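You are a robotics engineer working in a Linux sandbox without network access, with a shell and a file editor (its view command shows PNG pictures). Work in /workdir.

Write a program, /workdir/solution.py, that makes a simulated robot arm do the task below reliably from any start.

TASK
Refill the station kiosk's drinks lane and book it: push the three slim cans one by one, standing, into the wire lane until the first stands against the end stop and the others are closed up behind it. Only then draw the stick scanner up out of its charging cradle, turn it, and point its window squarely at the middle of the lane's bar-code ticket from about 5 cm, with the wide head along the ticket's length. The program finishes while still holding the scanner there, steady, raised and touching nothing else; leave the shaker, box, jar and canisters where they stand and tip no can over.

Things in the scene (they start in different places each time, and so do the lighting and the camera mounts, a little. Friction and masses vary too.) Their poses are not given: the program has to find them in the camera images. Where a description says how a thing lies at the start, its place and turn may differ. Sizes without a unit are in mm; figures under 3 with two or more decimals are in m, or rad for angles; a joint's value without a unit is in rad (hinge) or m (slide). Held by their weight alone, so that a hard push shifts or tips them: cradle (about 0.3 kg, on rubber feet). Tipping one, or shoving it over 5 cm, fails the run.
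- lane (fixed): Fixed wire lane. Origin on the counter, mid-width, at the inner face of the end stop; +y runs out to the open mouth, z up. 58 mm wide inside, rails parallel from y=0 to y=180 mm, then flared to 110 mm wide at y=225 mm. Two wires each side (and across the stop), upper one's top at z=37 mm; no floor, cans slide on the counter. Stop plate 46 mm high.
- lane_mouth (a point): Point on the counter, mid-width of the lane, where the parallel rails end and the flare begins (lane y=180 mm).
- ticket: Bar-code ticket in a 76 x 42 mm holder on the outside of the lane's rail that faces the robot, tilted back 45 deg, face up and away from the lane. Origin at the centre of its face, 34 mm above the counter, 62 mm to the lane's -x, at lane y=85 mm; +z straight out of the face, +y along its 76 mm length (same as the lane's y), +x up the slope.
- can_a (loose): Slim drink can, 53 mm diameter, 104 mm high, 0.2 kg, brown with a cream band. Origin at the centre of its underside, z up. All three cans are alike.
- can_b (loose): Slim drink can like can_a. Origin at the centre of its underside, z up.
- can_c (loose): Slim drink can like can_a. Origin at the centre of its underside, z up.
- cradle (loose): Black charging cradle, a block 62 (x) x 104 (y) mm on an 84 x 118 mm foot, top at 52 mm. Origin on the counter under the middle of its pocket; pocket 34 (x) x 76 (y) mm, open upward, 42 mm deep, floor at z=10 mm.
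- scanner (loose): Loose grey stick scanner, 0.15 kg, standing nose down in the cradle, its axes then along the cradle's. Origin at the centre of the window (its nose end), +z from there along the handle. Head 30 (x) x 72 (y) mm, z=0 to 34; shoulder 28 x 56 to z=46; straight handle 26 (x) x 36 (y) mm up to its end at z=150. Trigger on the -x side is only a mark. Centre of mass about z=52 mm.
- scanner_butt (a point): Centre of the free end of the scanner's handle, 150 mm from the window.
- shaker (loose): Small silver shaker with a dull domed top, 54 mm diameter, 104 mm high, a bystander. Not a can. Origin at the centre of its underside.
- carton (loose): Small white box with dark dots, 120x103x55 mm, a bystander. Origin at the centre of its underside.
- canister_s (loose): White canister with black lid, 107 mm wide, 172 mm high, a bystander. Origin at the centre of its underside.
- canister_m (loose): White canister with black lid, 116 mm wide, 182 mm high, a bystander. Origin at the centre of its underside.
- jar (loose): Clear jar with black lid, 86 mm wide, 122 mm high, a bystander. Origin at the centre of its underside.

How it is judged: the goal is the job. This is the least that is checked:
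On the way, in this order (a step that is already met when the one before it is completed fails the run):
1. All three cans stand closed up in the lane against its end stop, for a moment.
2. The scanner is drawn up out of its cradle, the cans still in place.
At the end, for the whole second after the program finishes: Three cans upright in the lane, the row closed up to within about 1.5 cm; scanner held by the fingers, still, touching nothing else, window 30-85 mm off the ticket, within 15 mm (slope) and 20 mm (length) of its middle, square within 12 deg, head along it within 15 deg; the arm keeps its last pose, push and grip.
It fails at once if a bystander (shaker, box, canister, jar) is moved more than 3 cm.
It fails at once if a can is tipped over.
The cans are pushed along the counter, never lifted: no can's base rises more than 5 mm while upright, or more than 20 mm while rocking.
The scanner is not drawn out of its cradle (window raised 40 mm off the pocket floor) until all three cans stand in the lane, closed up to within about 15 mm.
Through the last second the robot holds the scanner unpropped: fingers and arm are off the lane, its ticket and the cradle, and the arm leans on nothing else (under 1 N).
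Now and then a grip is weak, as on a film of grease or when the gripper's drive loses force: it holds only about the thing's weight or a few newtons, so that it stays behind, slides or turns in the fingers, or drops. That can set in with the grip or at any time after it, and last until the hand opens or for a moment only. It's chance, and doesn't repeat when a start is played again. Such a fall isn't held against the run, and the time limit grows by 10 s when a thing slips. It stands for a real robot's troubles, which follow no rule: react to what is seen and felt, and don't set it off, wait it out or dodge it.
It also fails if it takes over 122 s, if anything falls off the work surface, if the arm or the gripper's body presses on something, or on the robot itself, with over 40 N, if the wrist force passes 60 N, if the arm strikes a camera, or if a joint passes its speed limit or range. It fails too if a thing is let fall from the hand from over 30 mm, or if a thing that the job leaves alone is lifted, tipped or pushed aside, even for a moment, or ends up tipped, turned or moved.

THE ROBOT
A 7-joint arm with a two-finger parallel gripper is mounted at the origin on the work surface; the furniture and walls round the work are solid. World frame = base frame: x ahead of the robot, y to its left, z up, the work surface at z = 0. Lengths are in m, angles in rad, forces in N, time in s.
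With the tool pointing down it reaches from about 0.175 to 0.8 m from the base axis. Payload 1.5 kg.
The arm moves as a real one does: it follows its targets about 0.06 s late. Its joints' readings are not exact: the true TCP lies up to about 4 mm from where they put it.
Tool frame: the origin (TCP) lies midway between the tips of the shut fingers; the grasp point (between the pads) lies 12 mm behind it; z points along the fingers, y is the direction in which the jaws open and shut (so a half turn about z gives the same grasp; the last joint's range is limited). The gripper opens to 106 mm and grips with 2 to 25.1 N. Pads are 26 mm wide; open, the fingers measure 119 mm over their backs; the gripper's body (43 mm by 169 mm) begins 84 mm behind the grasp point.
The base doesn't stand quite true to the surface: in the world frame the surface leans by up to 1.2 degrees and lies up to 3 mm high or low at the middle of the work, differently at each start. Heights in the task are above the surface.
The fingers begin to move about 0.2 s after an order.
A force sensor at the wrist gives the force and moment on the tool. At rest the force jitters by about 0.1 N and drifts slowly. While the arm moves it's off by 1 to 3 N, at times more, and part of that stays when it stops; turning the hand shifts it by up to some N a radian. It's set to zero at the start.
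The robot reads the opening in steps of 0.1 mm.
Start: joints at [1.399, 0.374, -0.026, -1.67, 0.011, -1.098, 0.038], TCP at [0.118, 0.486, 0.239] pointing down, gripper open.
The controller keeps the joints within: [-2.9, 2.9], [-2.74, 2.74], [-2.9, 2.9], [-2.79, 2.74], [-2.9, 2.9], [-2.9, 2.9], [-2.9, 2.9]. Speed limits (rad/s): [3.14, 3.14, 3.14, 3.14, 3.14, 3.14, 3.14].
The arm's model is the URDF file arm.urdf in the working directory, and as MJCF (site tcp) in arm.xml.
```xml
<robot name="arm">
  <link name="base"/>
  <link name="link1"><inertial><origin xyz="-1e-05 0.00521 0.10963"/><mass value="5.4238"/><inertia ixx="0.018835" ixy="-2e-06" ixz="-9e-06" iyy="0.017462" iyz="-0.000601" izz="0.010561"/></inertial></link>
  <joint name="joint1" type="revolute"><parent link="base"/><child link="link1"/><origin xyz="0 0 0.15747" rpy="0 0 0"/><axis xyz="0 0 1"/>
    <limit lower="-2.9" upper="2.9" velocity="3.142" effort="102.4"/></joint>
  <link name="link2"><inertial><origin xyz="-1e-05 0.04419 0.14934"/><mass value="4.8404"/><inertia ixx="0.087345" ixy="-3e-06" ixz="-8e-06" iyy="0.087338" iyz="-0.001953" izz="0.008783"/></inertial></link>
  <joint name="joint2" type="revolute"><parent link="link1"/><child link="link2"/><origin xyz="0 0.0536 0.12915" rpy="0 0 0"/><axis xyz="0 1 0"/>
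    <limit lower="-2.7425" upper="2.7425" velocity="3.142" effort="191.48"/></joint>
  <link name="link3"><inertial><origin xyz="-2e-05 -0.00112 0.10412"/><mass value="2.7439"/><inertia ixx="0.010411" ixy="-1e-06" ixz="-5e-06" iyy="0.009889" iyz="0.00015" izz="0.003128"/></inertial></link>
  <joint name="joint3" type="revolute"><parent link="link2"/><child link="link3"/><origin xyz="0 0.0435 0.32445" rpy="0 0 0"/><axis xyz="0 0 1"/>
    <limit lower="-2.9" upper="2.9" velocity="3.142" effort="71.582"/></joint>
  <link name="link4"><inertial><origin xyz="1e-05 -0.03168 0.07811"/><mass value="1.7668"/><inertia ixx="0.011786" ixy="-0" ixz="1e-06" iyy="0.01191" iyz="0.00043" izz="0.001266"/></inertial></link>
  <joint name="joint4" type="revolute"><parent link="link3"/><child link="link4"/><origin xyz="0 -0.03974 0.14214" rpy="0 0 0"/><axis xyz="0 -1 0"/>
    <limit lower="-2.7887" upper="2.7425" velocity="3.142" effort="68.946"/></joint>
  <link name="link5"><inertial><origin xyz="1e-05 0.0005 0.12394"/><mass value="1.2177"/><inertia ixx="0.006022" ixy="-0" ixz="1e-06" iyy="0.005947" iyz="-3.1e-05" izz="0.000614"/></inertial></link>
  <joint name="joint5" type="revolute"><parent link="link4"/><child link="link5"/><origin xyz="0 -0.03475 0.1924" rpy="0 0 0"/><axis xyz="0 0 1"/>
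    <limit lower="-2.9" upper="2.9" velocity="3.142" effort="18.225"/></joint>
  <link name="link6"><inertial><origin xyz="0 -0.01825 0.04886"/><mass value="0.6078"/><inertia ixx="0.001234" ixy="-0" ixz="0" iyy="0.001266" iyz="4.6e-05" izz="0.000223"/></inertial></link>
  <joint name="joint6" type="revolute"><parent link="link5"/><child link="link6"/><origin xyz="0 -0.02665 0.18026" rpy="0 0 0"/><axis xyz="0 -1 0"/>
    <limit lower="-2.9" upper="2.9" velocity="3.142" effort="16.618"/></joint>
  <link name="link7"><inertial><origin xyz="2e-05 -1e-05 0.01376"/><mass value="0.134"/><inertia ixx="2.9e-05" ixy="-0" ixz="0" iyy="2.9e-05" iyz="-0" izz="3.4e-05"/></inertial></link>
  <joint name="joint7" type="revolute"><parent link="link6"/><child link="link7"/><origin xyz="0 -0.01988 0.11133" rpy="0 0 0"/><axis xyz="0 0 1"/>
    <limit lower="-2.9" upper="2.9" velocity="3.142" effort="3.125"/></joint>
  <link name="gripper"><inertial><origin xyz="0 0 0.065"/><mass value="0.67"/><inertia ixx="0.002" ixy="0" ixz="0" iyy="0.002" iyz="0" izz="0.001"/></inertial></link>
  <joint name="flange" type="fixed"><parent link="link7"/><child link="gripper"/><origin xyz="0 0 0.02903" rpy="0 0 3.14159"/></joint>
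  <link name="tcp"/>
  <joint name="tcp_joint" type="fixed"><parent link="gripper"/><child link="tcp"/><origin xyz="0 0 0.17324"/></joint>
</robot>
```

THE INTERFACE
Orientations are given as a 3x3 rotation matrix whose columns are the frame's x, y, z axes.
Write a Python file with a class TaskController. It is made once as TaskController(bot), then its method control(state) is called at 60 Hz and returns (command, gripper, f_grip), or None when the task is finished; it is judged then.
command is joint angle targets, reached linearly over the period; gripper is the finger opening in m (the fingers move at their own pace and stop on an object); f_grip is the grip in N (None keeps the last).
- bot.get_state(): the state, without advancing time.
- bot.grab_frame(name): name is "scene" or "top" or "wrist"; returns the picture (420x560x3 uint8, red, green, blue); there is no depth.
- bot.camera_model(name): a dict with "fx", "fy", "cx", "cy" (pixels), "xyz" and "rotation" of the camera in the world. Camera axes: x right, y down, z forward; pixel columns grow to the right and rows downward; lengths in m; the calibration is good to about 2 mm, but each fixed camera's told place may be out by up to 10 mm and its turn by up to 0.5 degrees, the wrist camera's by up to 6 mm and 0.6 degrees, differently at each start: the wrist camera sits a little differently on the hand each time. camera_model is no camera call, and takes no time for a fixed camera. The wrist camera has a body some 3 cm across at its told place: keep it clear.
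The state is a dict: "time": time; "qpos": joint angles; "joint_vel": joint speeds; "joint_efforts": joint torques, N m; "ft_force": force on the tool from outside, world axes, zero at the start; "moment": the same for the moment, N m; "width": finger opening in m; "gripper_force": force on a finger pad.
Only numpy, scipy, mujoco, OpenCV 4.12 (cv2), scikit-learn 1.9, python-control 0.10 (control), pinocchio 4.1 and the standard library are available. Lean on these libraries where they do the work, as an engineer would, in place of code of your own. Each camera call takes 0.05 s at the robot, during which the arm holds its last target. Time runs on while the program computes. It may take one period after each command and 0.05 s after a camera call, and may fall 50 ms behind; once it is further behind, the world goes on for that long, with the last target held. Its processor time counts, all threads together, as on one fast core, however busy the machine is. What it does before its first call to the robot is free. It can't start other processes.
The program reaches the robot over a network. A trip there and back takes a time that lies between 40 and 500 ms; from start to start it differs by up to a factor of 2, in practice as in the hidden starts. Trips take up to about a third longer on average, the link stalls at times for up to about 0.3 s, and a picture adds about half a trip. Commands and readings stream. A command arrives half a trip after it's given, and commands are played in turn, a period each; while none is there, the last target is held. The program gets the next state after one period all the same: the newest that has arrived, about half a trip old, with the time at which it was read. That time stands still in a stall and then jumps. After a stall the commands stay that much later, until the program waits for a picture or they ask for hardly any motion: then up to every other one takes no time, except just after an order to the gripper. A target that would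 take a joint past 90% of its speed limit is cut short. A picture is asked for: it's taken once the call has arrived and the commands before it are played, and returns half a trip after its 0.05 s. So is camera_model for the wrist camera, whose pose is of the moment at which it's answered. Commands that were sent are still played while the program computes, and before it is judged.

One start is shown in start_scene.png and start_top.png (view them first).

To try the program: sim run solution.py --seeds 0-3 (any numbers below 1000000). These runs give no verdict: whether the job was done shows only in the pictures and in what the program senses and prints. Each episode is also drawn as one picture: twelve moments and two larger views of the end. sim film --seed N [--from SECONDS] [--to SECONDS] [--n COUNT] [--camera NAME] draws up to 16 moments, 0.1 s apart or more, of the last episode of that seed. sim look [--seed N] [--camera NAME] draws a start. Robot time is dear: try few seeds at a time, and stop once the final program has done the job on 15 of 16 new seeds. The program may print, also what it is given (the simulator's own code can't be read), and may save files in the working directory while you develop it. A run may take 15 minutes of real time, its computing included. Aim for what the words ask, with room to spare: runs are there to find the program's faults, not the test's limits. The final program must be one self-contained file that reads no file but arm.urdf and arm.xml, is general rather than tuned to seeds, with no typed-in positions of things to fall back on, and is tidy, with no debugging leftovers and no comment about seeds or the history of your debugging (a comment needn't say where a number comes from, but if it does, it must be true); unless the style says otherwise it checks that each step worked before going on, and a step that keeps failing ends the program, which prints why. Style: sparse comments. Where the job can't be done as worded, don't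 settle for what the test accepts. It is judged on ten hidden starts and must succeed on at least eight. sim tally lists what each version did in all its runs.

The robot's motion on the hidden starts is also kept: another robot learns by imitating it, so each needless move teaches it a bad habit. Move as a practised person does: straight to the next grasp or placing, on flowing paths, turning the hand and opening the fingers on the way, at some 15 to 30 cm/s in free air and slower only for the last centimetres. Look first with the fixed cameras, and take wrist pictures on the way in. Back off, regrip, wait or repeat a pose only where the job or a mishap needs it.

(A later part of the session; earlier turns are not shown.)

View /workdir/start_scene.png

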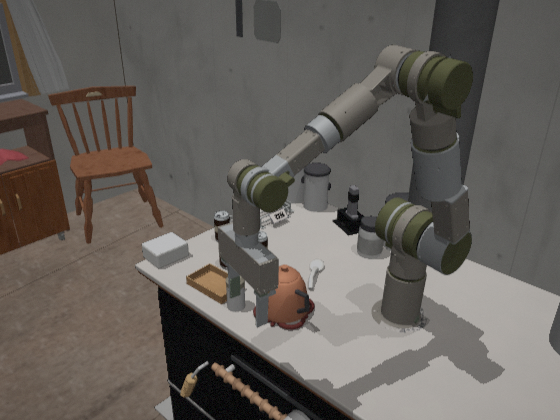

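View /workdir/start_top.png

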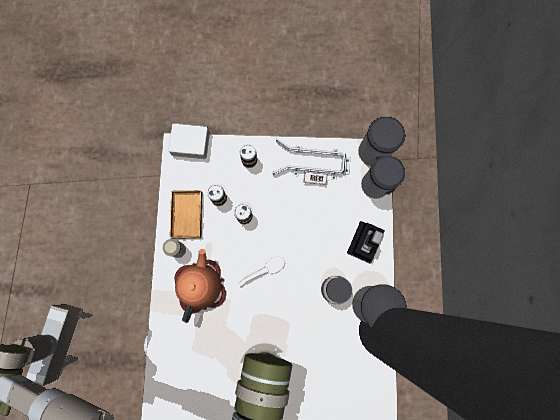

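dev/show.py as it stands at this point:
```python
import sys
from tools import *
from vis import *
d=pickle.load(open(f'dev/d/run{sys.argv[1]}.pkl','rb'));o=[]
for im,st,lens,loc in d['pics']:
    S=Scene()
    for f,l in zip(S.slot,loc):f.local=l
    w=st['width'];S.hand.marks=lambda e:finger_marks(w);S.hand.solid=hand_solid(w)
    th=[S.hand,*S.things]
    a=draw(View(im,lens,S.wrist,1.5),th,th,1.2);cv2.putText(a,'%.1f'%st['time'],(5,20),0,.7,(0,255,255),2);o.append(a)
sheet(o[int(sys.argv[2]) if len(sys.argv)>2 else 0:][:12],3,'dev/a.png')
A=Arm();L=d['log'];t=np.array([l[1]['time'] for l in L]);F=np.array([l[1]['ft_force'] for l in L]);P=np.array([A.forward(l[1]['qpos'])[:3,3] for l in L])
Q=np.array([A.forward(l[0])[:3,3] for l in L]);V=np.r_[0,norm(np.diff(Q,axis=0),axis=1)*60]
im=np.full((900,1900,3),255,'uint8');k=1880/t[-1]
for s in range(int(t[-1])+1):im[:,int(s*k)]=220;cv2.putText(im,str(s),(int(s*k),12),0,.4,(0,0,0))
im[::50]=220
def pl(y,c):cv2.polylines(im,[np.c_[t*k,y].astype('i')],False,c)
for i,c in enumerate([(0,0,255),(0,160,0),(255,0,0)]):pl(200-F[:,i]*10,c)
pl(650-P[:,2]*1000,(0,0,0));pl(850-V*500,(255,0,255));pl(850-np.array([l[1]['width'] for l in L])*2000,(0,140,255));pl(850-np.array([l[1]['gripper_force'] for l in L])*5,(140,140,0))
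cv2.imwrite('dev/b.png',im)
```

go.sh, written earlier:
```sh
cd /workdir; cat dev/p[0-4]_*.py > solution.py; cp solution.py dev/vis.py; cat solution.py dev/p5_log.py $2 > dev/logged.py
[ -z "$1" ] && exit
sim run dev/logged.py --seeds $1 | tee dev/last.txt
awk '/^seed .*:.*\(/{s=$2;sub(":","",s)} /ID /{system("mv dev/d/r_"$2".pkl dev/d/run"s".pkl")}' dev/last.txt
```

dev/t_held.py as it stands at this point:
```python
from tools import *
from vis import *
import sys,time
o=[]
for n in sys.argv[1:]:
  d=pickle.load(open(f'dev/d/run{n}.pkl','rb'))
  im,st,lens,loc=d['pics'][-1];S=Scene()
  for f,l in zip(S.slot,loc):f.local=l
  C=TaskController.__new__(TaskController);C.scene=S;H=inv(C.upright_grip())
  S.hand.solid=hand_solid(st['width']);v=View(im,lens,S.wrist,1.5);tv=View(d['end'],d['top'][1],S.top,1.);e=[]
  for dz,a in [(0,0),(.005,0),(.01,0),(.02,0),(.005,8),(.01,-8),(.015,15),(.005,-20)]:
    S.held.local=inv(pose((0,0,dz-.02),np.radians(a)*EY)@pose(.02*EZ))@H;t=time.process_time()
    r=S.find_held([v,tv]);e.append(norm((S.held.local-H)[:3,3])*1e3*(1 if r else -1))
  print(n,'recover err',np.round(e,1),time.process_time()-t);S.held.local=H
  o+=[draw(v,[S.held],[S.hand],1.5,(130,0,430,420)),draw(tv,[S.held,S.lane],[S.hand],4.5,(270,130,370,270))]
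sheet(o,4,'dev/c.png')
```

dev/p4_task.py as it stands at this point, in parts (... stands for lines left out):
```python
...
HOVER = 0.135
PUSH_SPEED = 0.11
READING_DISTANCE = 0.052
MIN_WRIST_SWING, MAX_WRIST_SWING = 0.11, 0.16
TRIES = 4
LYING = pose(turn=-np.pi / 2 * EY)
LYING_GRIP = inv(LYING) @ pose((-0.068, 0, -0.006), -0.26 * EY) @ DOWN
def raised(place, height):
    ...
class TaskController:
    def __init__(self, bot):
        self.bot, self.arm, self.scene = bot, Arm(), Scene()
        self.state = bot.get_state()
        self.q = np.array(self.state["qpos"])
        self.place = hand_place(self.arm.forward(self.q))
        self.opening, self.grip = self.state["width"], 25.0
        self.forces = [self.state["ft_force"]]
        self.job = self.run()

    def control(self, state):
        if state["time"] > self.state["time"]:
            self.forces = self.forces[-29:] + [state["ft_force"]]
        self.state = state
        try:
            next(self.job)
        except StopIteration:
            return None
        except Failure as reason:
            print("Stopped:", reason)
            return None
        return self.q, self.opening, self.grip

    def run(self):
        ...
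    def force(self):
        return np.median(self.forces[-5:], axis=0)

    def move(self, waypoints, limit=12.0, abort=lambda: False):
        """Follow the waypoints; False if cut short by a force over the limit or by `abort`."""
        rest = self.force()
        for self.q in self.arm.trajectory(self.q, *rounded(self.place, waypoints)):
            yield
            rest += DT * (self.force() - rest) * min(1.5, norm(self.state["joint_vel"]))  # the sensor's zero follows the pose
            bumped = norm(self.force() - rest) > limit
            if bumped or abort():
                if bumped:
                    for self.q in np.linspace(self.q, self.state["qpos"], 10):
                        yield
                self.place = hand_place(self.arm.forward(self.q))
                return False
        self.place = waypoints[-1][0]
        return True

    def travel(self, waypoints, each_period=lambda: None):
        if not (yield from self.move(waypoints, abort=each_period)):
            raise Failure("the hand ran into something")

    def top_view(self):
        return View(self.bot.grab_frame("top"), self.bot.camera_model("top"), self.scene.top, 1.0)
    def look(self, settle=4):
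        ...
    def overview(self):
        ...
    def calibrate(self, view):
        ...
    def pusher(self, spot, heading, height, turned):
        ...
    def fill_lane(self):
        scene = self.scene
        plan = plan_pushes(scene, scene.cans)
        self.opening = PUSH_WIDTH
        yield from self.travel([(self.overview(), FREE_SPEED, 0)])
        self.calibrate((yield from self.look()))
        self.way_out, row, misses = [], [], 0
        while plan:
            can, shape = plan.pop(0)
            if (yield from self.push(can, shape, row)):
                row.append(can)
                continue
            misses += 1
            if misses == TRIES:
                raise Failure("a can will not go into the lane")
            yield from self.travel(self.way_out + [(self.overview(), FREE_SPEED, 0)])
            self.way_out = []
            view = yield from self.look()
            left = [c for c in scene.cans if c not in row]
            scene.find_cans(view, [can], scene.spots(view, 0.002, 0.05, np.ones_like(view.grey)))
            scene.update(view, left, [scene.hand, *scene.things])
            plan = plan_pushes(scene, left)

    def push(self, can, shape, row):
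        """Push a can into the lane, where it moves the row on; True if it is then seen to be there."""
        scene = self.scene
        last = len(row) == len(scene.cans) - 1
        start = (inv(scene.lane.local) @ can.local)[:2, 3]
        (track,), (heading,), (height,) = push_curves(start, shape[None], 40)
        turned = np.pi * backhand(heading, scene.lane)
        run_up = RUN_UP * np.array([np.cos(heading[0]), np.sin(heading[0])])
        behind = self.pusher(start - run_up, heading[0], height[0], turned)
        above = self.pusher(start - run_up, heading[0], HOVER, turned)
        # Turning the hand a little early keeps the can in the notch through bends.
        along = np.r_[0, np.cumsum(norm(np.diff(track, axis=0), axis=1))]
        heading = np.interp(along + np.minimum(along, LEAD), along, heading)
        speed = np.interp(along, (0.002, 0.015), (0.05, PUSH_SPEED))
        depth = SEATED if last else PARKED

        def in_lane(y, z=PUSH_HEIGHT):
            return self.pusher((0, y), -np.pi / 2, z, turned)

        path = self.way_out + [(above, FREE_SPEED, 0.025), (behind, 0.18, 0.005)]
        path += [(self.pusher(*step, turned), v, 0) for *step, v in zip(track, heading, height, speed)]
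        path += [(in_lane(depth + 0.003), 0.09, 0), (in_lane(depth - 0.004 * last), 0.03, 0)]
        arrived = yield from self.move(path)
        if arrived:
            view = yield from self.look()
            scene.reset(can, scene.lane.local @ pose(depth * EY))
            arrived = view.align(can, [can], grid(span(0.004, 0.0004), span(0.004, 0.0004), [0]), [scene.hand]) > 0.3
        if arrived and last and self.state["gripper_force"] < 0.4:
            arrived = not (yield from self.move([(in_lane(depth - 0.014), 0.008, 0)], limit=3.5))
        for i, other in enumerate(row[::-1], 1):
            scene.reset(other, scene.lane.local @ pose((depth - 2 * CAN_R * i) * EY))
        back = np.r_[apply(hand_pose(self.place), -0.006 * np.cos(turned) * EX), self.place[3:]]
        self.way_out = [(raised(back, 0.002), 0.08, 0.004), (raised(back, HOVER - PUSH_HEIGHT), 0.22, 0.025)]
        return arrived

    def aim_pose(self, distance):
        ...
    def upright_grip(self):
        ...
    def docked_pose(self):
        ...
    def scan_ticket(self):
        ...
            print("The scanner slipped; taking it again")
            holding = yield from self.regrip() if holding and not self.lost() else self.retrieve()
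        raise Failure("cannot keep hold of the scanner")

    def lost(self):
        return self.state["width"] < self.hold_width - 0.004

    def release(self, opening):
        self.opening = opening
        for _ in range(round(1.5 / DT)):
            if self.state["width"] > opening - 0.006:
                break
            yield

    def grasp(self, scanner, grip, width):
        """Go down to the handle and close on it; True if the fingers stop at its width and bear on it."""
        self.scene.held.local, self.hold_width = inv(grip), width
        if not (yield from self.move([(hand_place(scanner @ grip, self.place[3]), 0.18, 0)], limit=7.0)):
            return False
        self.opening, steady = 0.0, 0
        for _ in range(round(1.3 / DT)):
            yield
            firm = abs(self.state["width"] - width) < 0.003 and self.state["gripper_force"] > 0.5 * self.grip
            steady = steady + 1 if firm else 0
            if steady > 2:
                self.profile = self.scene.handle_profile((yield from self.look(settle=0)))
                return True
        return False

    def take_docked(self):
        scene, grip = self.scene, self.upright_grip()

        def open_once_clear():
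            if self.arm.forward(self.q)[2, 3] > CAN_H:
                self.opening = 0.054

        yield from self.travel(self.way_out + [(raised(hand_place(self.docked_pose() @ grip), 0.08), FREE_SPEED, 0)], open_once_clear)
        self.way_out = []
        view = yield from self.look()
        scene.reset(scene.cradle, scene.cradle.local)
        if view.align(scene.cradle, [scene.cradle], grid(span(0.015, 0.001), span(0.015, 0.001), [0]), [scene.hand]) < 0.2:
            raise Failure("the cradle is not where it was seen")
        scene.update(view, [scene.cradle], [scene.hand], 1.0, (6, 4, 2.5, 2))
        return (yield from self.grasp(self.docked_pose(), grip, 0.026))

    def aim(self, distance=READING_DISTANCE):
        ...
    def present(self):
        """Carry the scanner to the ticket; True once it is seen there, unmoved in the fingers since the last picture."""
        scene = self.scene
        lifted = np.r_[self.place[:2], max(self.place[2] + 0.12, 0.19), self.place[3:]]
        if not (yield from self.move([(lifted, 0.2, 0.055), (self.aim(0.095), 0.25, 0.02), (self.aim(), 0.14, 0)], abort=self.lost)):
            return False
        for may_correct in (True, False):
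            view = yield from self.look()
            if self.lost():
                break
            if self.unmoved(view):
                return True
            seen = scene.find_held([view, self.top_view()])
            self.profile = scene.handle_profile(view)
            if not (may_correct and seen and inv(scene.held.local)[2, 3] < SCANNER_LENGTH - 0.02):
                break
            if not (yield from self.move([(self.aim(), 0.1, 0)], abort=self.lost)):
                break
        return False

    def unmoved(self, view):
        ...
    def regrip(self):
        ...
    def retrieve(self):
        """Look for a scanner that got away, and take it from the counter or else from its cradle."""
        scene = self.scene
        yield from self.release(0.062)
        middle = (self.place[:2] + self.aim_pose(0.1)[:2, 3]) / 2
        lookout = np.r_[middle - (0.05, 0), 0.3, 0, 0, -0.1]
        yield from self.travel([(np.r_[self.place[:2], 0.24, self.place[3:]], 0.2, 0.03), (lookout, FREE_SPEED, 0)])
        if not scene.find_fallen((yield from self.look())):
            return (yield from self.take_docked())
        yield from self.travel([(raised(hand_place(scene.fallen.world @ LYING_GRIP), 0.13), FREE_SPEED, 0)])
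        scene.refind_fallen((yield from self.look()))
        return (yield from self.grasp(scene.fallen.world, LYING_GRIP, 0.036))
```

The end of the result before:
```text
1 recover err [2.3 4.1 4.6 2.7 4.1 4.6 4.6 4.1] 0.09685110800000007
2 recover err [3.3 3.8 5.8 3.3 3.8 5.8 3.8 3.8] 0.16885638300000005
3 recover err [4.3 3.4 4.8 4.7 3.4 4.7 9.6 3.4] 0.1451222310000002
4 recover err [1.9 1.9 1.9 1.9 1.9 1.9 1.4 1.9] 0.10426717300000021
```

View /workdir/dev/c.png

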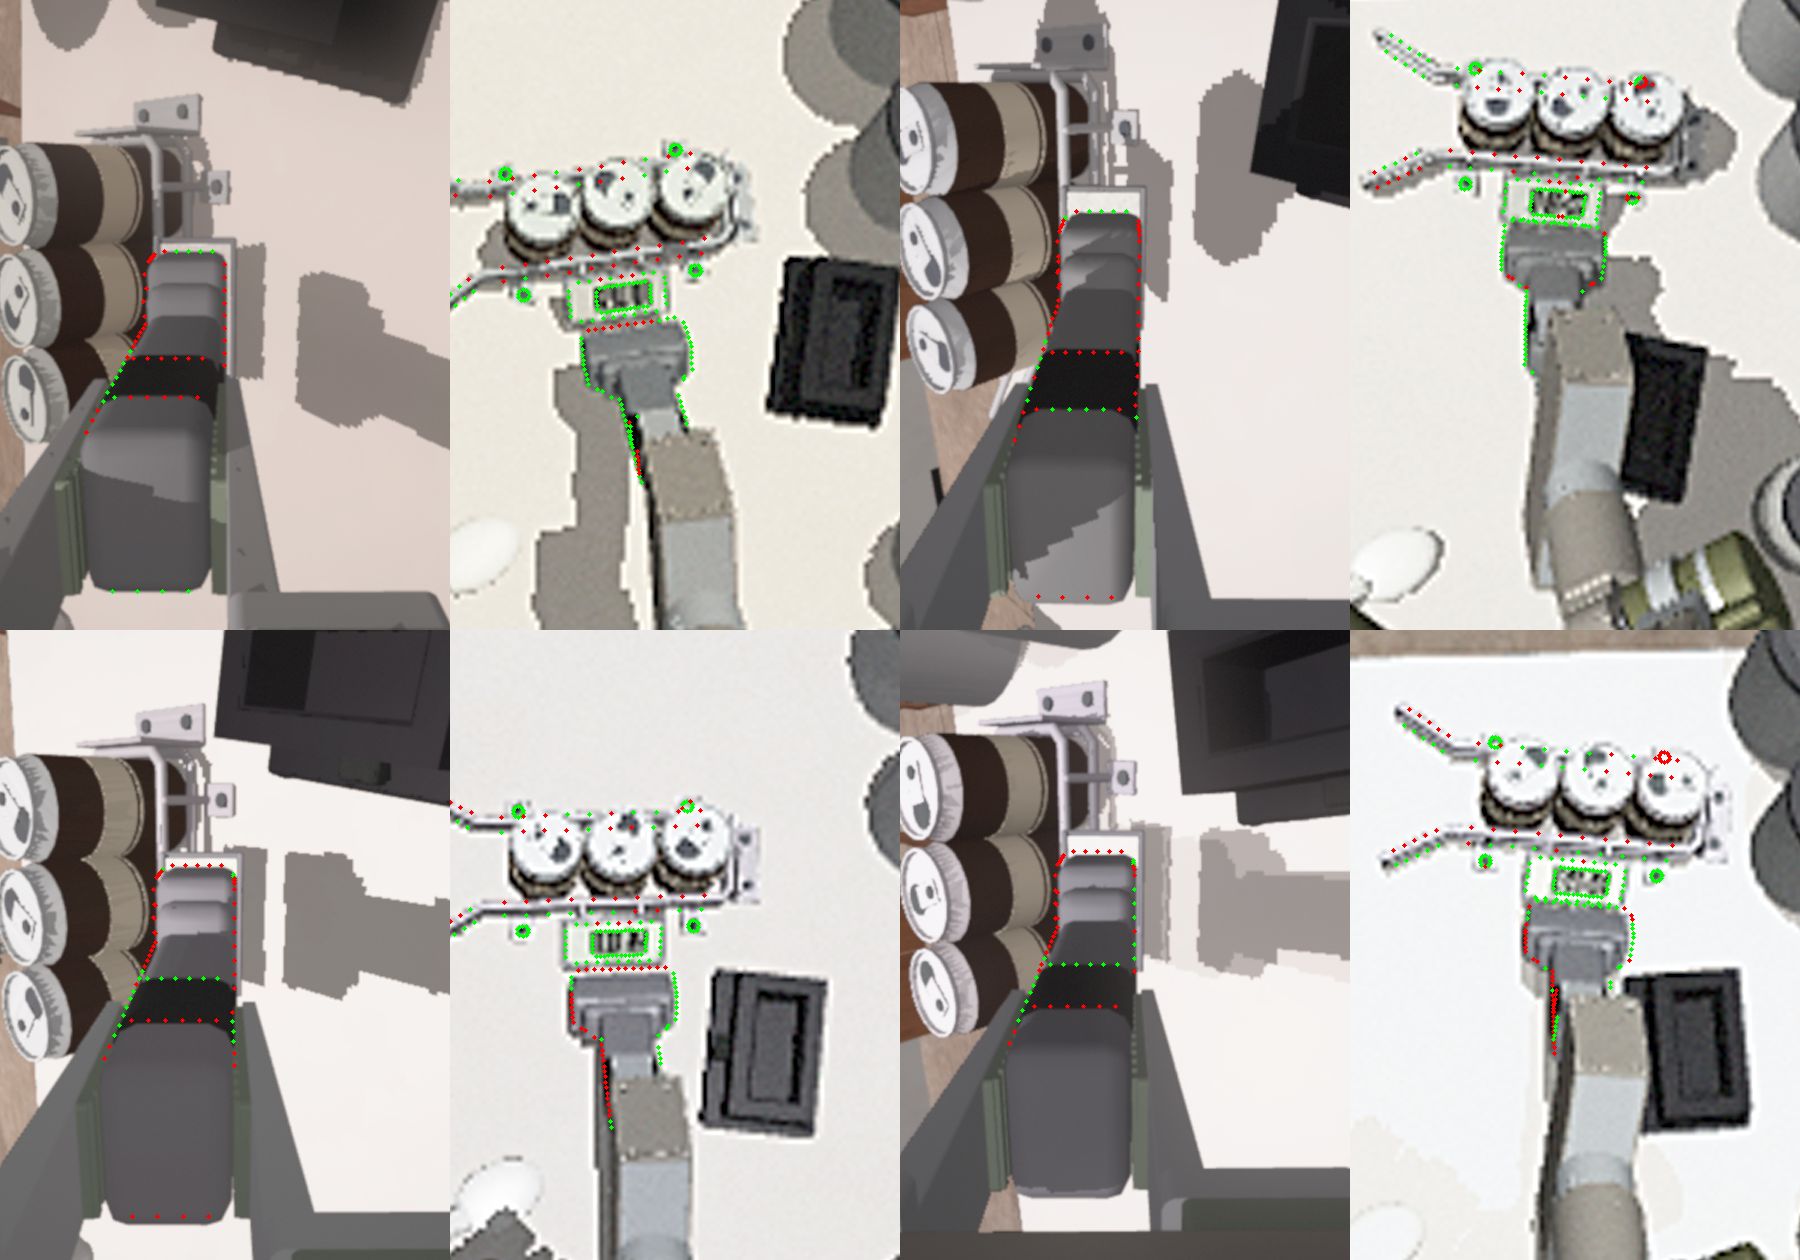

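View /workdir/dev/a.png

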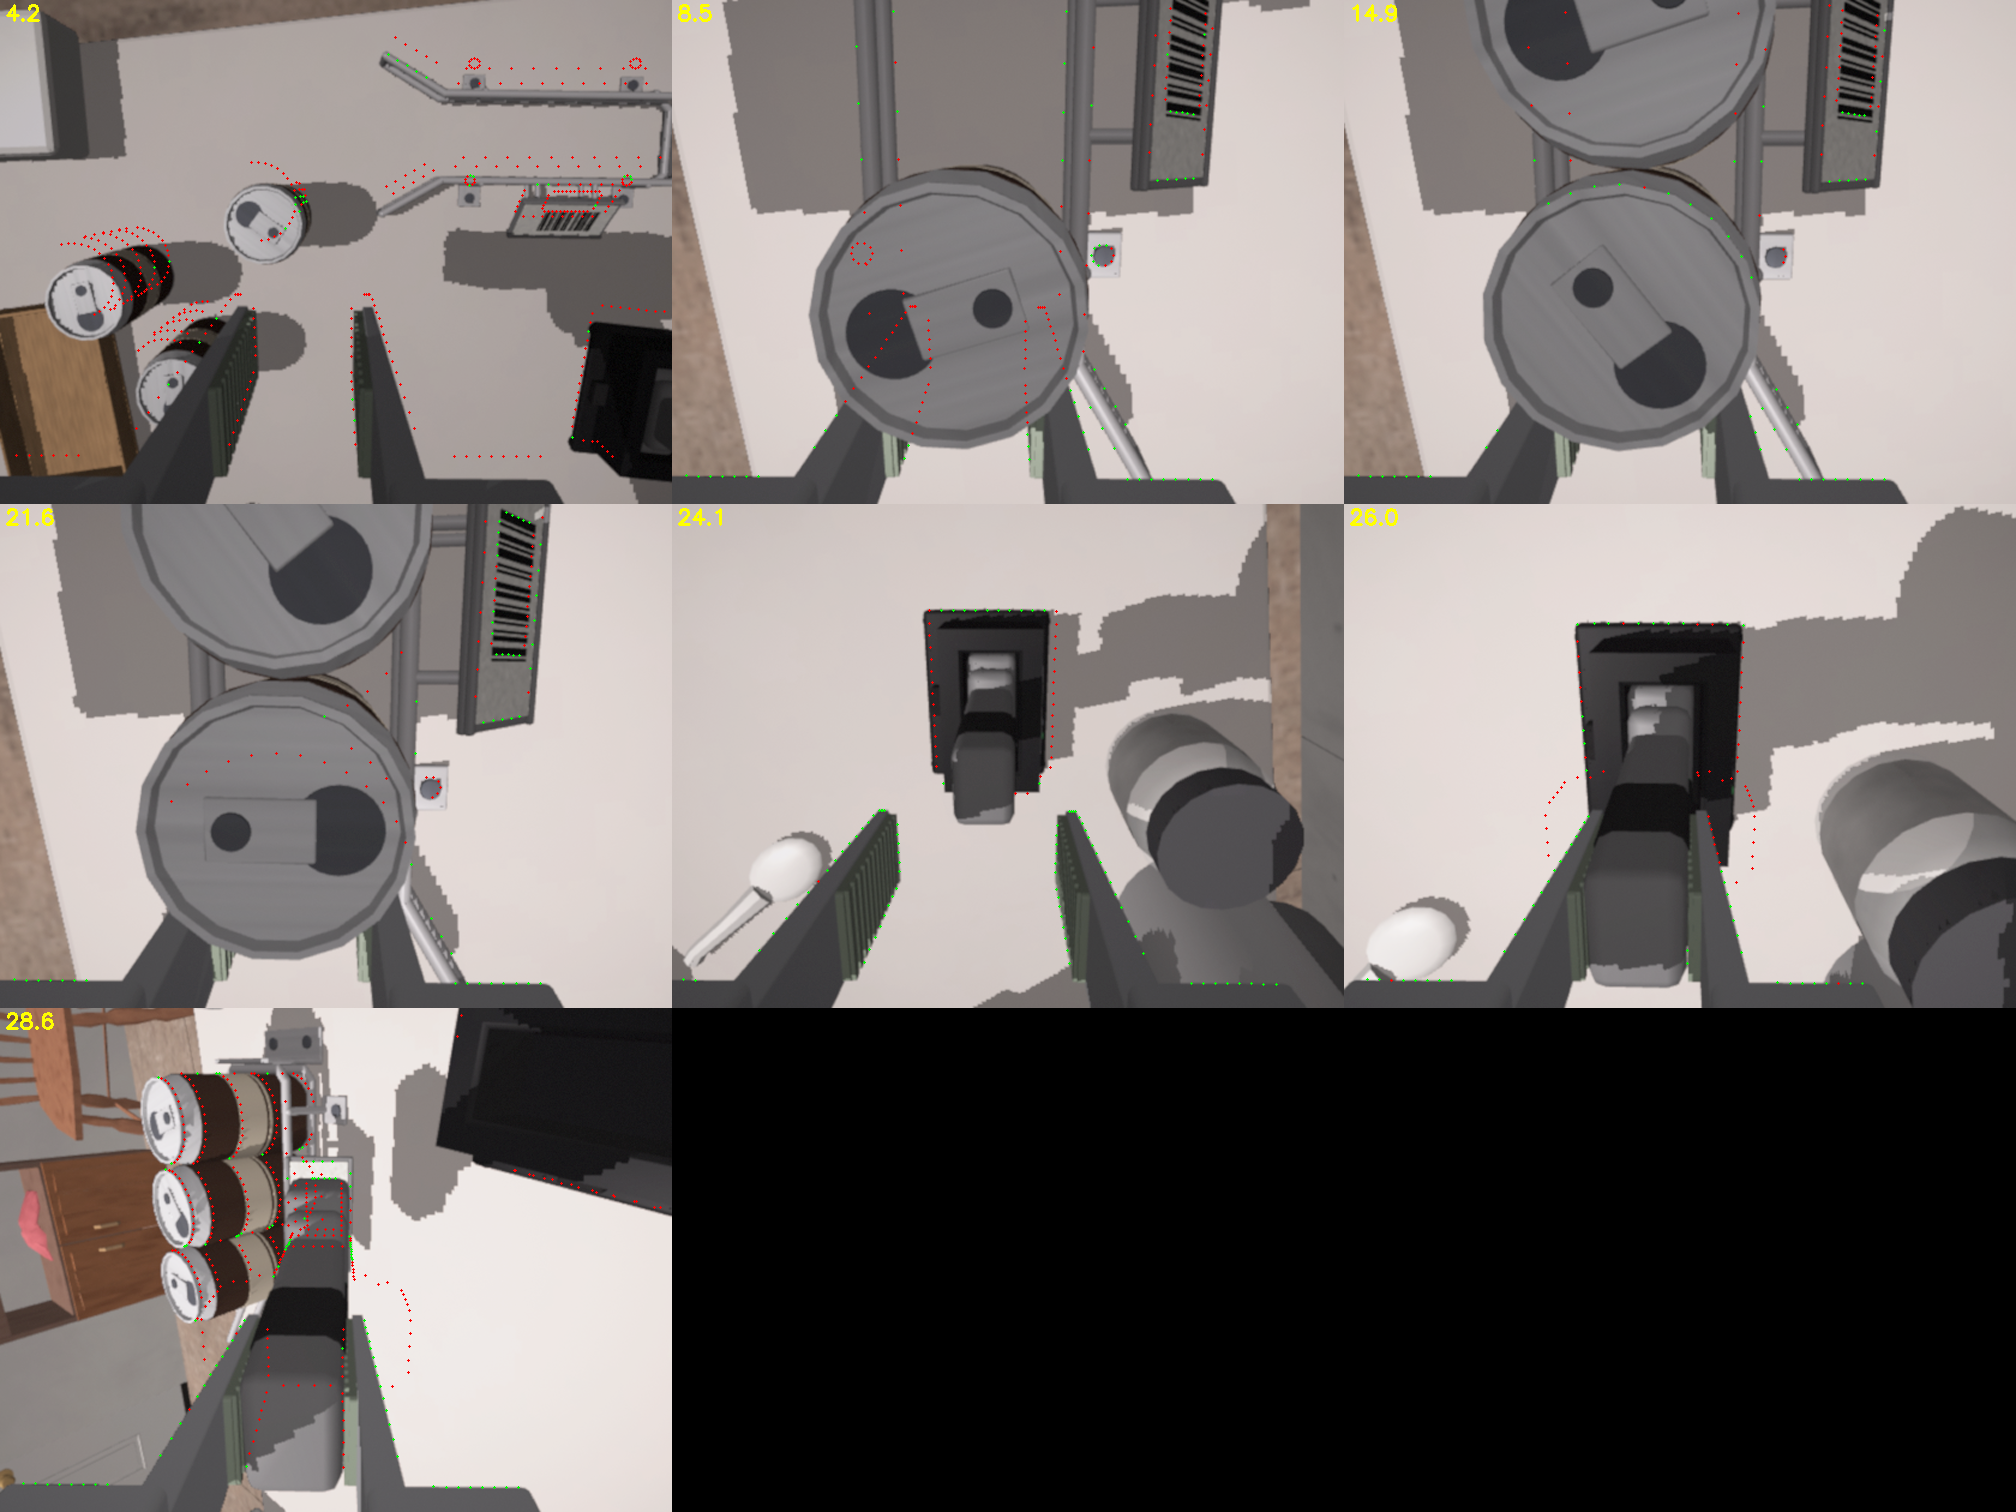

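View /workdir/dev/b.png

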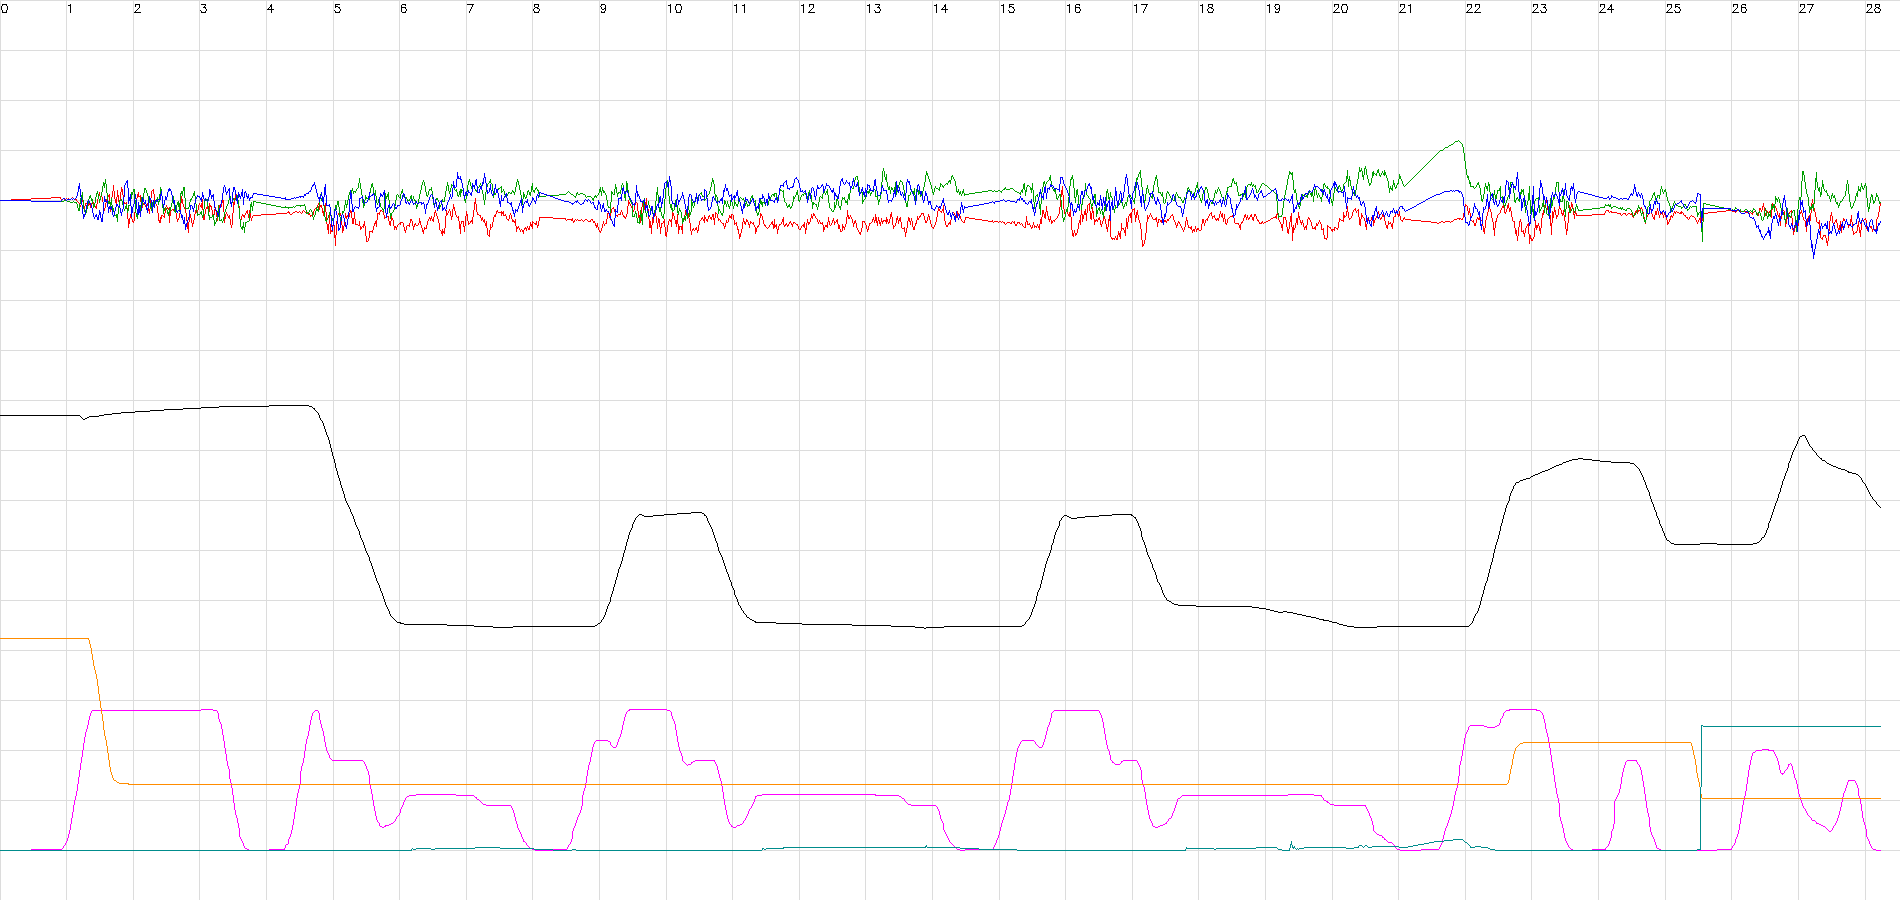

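```bash
cd /workdir; python - <<'E'
import pickle,numpy as np
for n in range(5):
    d=pickle.load(open(f'dev/d/run{n}.pkl','rb'))
    for p in d['pics'][1:4]:
        g=[l[1]['gripper_force'] for l in d['log'] if l[1]['time']<p[1]['time']-.1][-34:-4];print(n,np.percentile(g,[10,50,90]).round(2),end=' ')
    print(max(l[1]['gripper_force'] for l in d['log'][:200]))
s=open('dev/p4_task.py').read()
s=s.replace('self.forces = [self.state["ft_force"]]','self.recent = [self.state]\n        self.way_out, self.docked_look = [], None')
s=s.replace('self.forces = self.forces[-29:] + [state["ft_force"]]','self.recent = self.recent[-19:] + [state]')
s=s.replace("np.median(self.forces[-5:], axis=0)",'np.median([s["ft_force"] for s in self.recent[-5:]], axis=0)')
s=s.replace("self.way_out, row, misses = [], [], 0","row, misses = [], 0")
a=s.index("        rest = self.force()");b=s.index("    def travel")
s=s[:a]+'''        targets = self.arm.trajectory(self.q, *rounded(self.place, self.way_out + waypoints))
        self.way_out, zero = [], self.force()
        for i, self.q in enumerate(targets):
            yield
            zero += DT * (self.force() - zero) * min(1.5, norm(self.state["joint_vel"]))  # the sensor's zero shifts with the pose
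            if norm(self.force() - zero) > limit:
                stop = np.linspace(self.q, self.state["qpos"], 12)
            elif abort():
                stop = self.q + np.outer(np.cumsum(np.linspace(1, 0, 12)), self.q - targets[max(i - 1, 0)])
            else:
                continue
            for self.q in stop:
                yield
            self.place = hand_place(self.arm.forward(self.q), self.q[0] + self.q[2] - self.q[6])
            return False
        self.place = waypoints[-1][0]
        return True

'''+s[b:]
s=s.replace("self.travel(self.way_out + [","self.travel([").replace("path = self.way_out + [","path = [").replace("            self.way_out = []\n","").replace("        self.way_out = []\n","")
s=s.replace('''        if arrived:
            view = yield from self.look()
            scene.reset(can, scene.lane.local @ pose(depth * EY))
            arrived = view.align(''','''        felt = np.median([s["gripper_force"] for s in self.recent]) > 0.05
        scene.reset(can, scene.lane.local @ pose(depth * EY))
        if arrived and (last or not felt):
            view = yield from self.look()
            arrived = felt or view.align(''')
s=s.replace("True if it is then seen to be there","True if it is felt or seen to arrive")
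a=s.index("        self.opening, steady = 0.0, 0");b=s.index("    def aim(")
s=s[:a]+'''        for _ in range(2):
            self.opening = 0.0
            for _ in range(round(1.3 / DT)):
                yield
                if all(map(self.firm, self.recent[-3:])):
                    self.profile = self.scene.handle_profile((yield from self.look(settle=0)))
                    return True
            if self.lost():
                break
            yield from self.release(width + 0.02)
        return False

    def take_docked(self):
        scene, grip = self.scene, self.upright_grip()

        def open_once_clear():
            if self.arm.forward(self.q)[2, 3] > CAN_H:
                self.opening = 0.054

        yield from self.travel([(raised(hand_place(self.docked_pose() @ grip), 0.08), FREE_SPEED, 0)], open_once_clear)
        view = yield from self.look()
        scene.reset(scene.cradle, scene.cradle.local)
        if view.align(scene.cradle, [scene.cradle], grid(span(0.015, 0.001), span(0.015, 0.001), [0]), [scene.hand]) < 0.2:
            raise Failure("the cradle is not where it was seen")
        scene.update(view, [scene.cradle], [scene.hand], 1.0, (6, 4, 2.5, 2))
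        butt, log = tuple(view.project(apply(self.docked_pose(), SCANNER_LENGTH * EZ))), np.log(view.grey + 10)
        if self.docked_look is None:
            self.docked_look = cv2.getRectSubPix(log, (70, 110), butt)
        likeness = cv2.matchTemplate(cv2.getRectSubPix(log, (90, 130), butt), self.docked_look, cv2.TM_CCOEFF_NORMED).max()
        return likeness > 0.8 and (yield from self.grasp(self.docked_pose(), grip, 0.026))

'''+s[b:]
s=s.replace('''    def release(''','''    def firm(self, state):
        return abs(state["width"] - self.hold_width) < 0.003 and state["gripper_force"] > 0.5 * self.grip

    def release(''')
s=s.replace("            if self.unmoved(view):","            if self.unmoved(view) and self.firm(self.state):")
s=s.replace('''        yield from self.release(0.062)
''','''        over_cradle = norm((self.arm.forward(self.recent[0]["qpos"]) - scene.cradle.world)[:2, 3]) < 0.025
        yield from self.release(0.054)
        if over_cradle and (yield from self.take_docked()):
            return True
        yield from self.release(0.062)
''')
open('dev/p4_task.py','w').write(s)
E
cat >> dev/p5_log.py <<'E'
_mt = cv2.matchTemplate
class _CV:
    def __getattr__(s, k): return getattr(_cv2, k)
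    def matchTemplate(s, *a):
        r = _mt(*a); print('  like %.2f' % r.max(), end=''); return r
_cv2 = cv2; cv2 = _CV()
E
cat > dev/inj_spout.py <<'E'
_L = TaskController
class TaskController(_L):
    def fill_lane(s):
        yield from s.travel([(np.array([.33, .30, .24, 0, 0, 0]), .28, 0)]); yield from s.look()
        yield from s.travel([(np.array([.33, .09, .24, 0, 0, 0]), .28, 0)]); yield from s.look()
        yield from super().fill_lane()
E
cat > dev/inj_t.py <<'E'
_L2 = TaskController
class TaskController(_L2):
    n = None
    def present(s):
        if s.n is None: s.n = 0
        return (yield from super().present())
    def control(s, st):
        r = super().control(st)
        if r is not None and s.n is not None:
            s.n += 1
            if T0 <= s.n < T0 + TN: r = (r[0], WW, r[2])
        return r
E
(cat dev/inj_spout.py dev/inj_t.py; echo "T0,TN,WW=1,30,.031") > dev/inj.py; bash dev/go.sh 125-125 dev/inj.py; python dev/show.py 125
```

View /workdir/dev/a.png

View /workdir/dev/b.png

```text
0 [0.34 0.35 0.38] 0 [0.33 0.48 0.51] 0 [0.68 1.2  1.88] 0.0
1 [0.23 0.34 0.41] 1 [0.35 0.51 0.57] 1 [0.81 1.   1.03] 0.0
2 [0.2  0.21 0.22] 2 [0.41 0.44 0.46] 2 [0.58 0.63 0.65] 0.0
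3 [0.18 0.27 0.27] 3 [0.48 0.58 0.6 ] 3 [0.42 0.57 0.59] 0.0
4 [0.39 0.44 0.45] 4 [0.44 0.47 0.6 ] 4 [0.54 0.63 0.66] 0.0
seed 125: ran (38.08 s, 0.42 s of it while the program computed)
  peaks (forces smoothed over 0.04 s; joint_speed as a share of its limit): {'wrist_N': 5.78, 'joint_speed': 0.64}
  printed:
      fit [0.94 1.   0.98 0.95 0.88]
    look 2.7 w 105.9 g 0.0
    look 4.5 w 105.9 g 0.0
    look 6.5 w 33.0 g 0.0  align 0.72 [ 0.  2. -1.]  fit [0.92]  align 0.56 [ 4.  2. -6.]  fit [0.87 1.   0.96 1.   1.  ]
    look 23.9 w 33.0 g 1.5
    look 26.6 w 54.0 g 0.0  align 0.81 [ 2.  3. -0.]  fit [0.87]  like 1.00
    look 28.4 w 25.9 g 24.8
    CUT 29.7 [ 0.4701 -0.1895  0.1998 -0.7755  0.0141 -0.3695] 0.0005250000000000001
    The scanner slipped; taking it again
    
    look 31.7 w 54.0 g 0.0  align 0.89 [-2.  0.  0.]  fit [0.91]  like 0.96
    look 33.5 w 26.0 g 24.7
    look 36.3 w 26.0 g 24.7  same 0.88Done: lane filled, scanner on the ticket
    
    ID 9c802a
seed 125 drawn, picture: /workdir/pics/film_24_125.png
1 run
```

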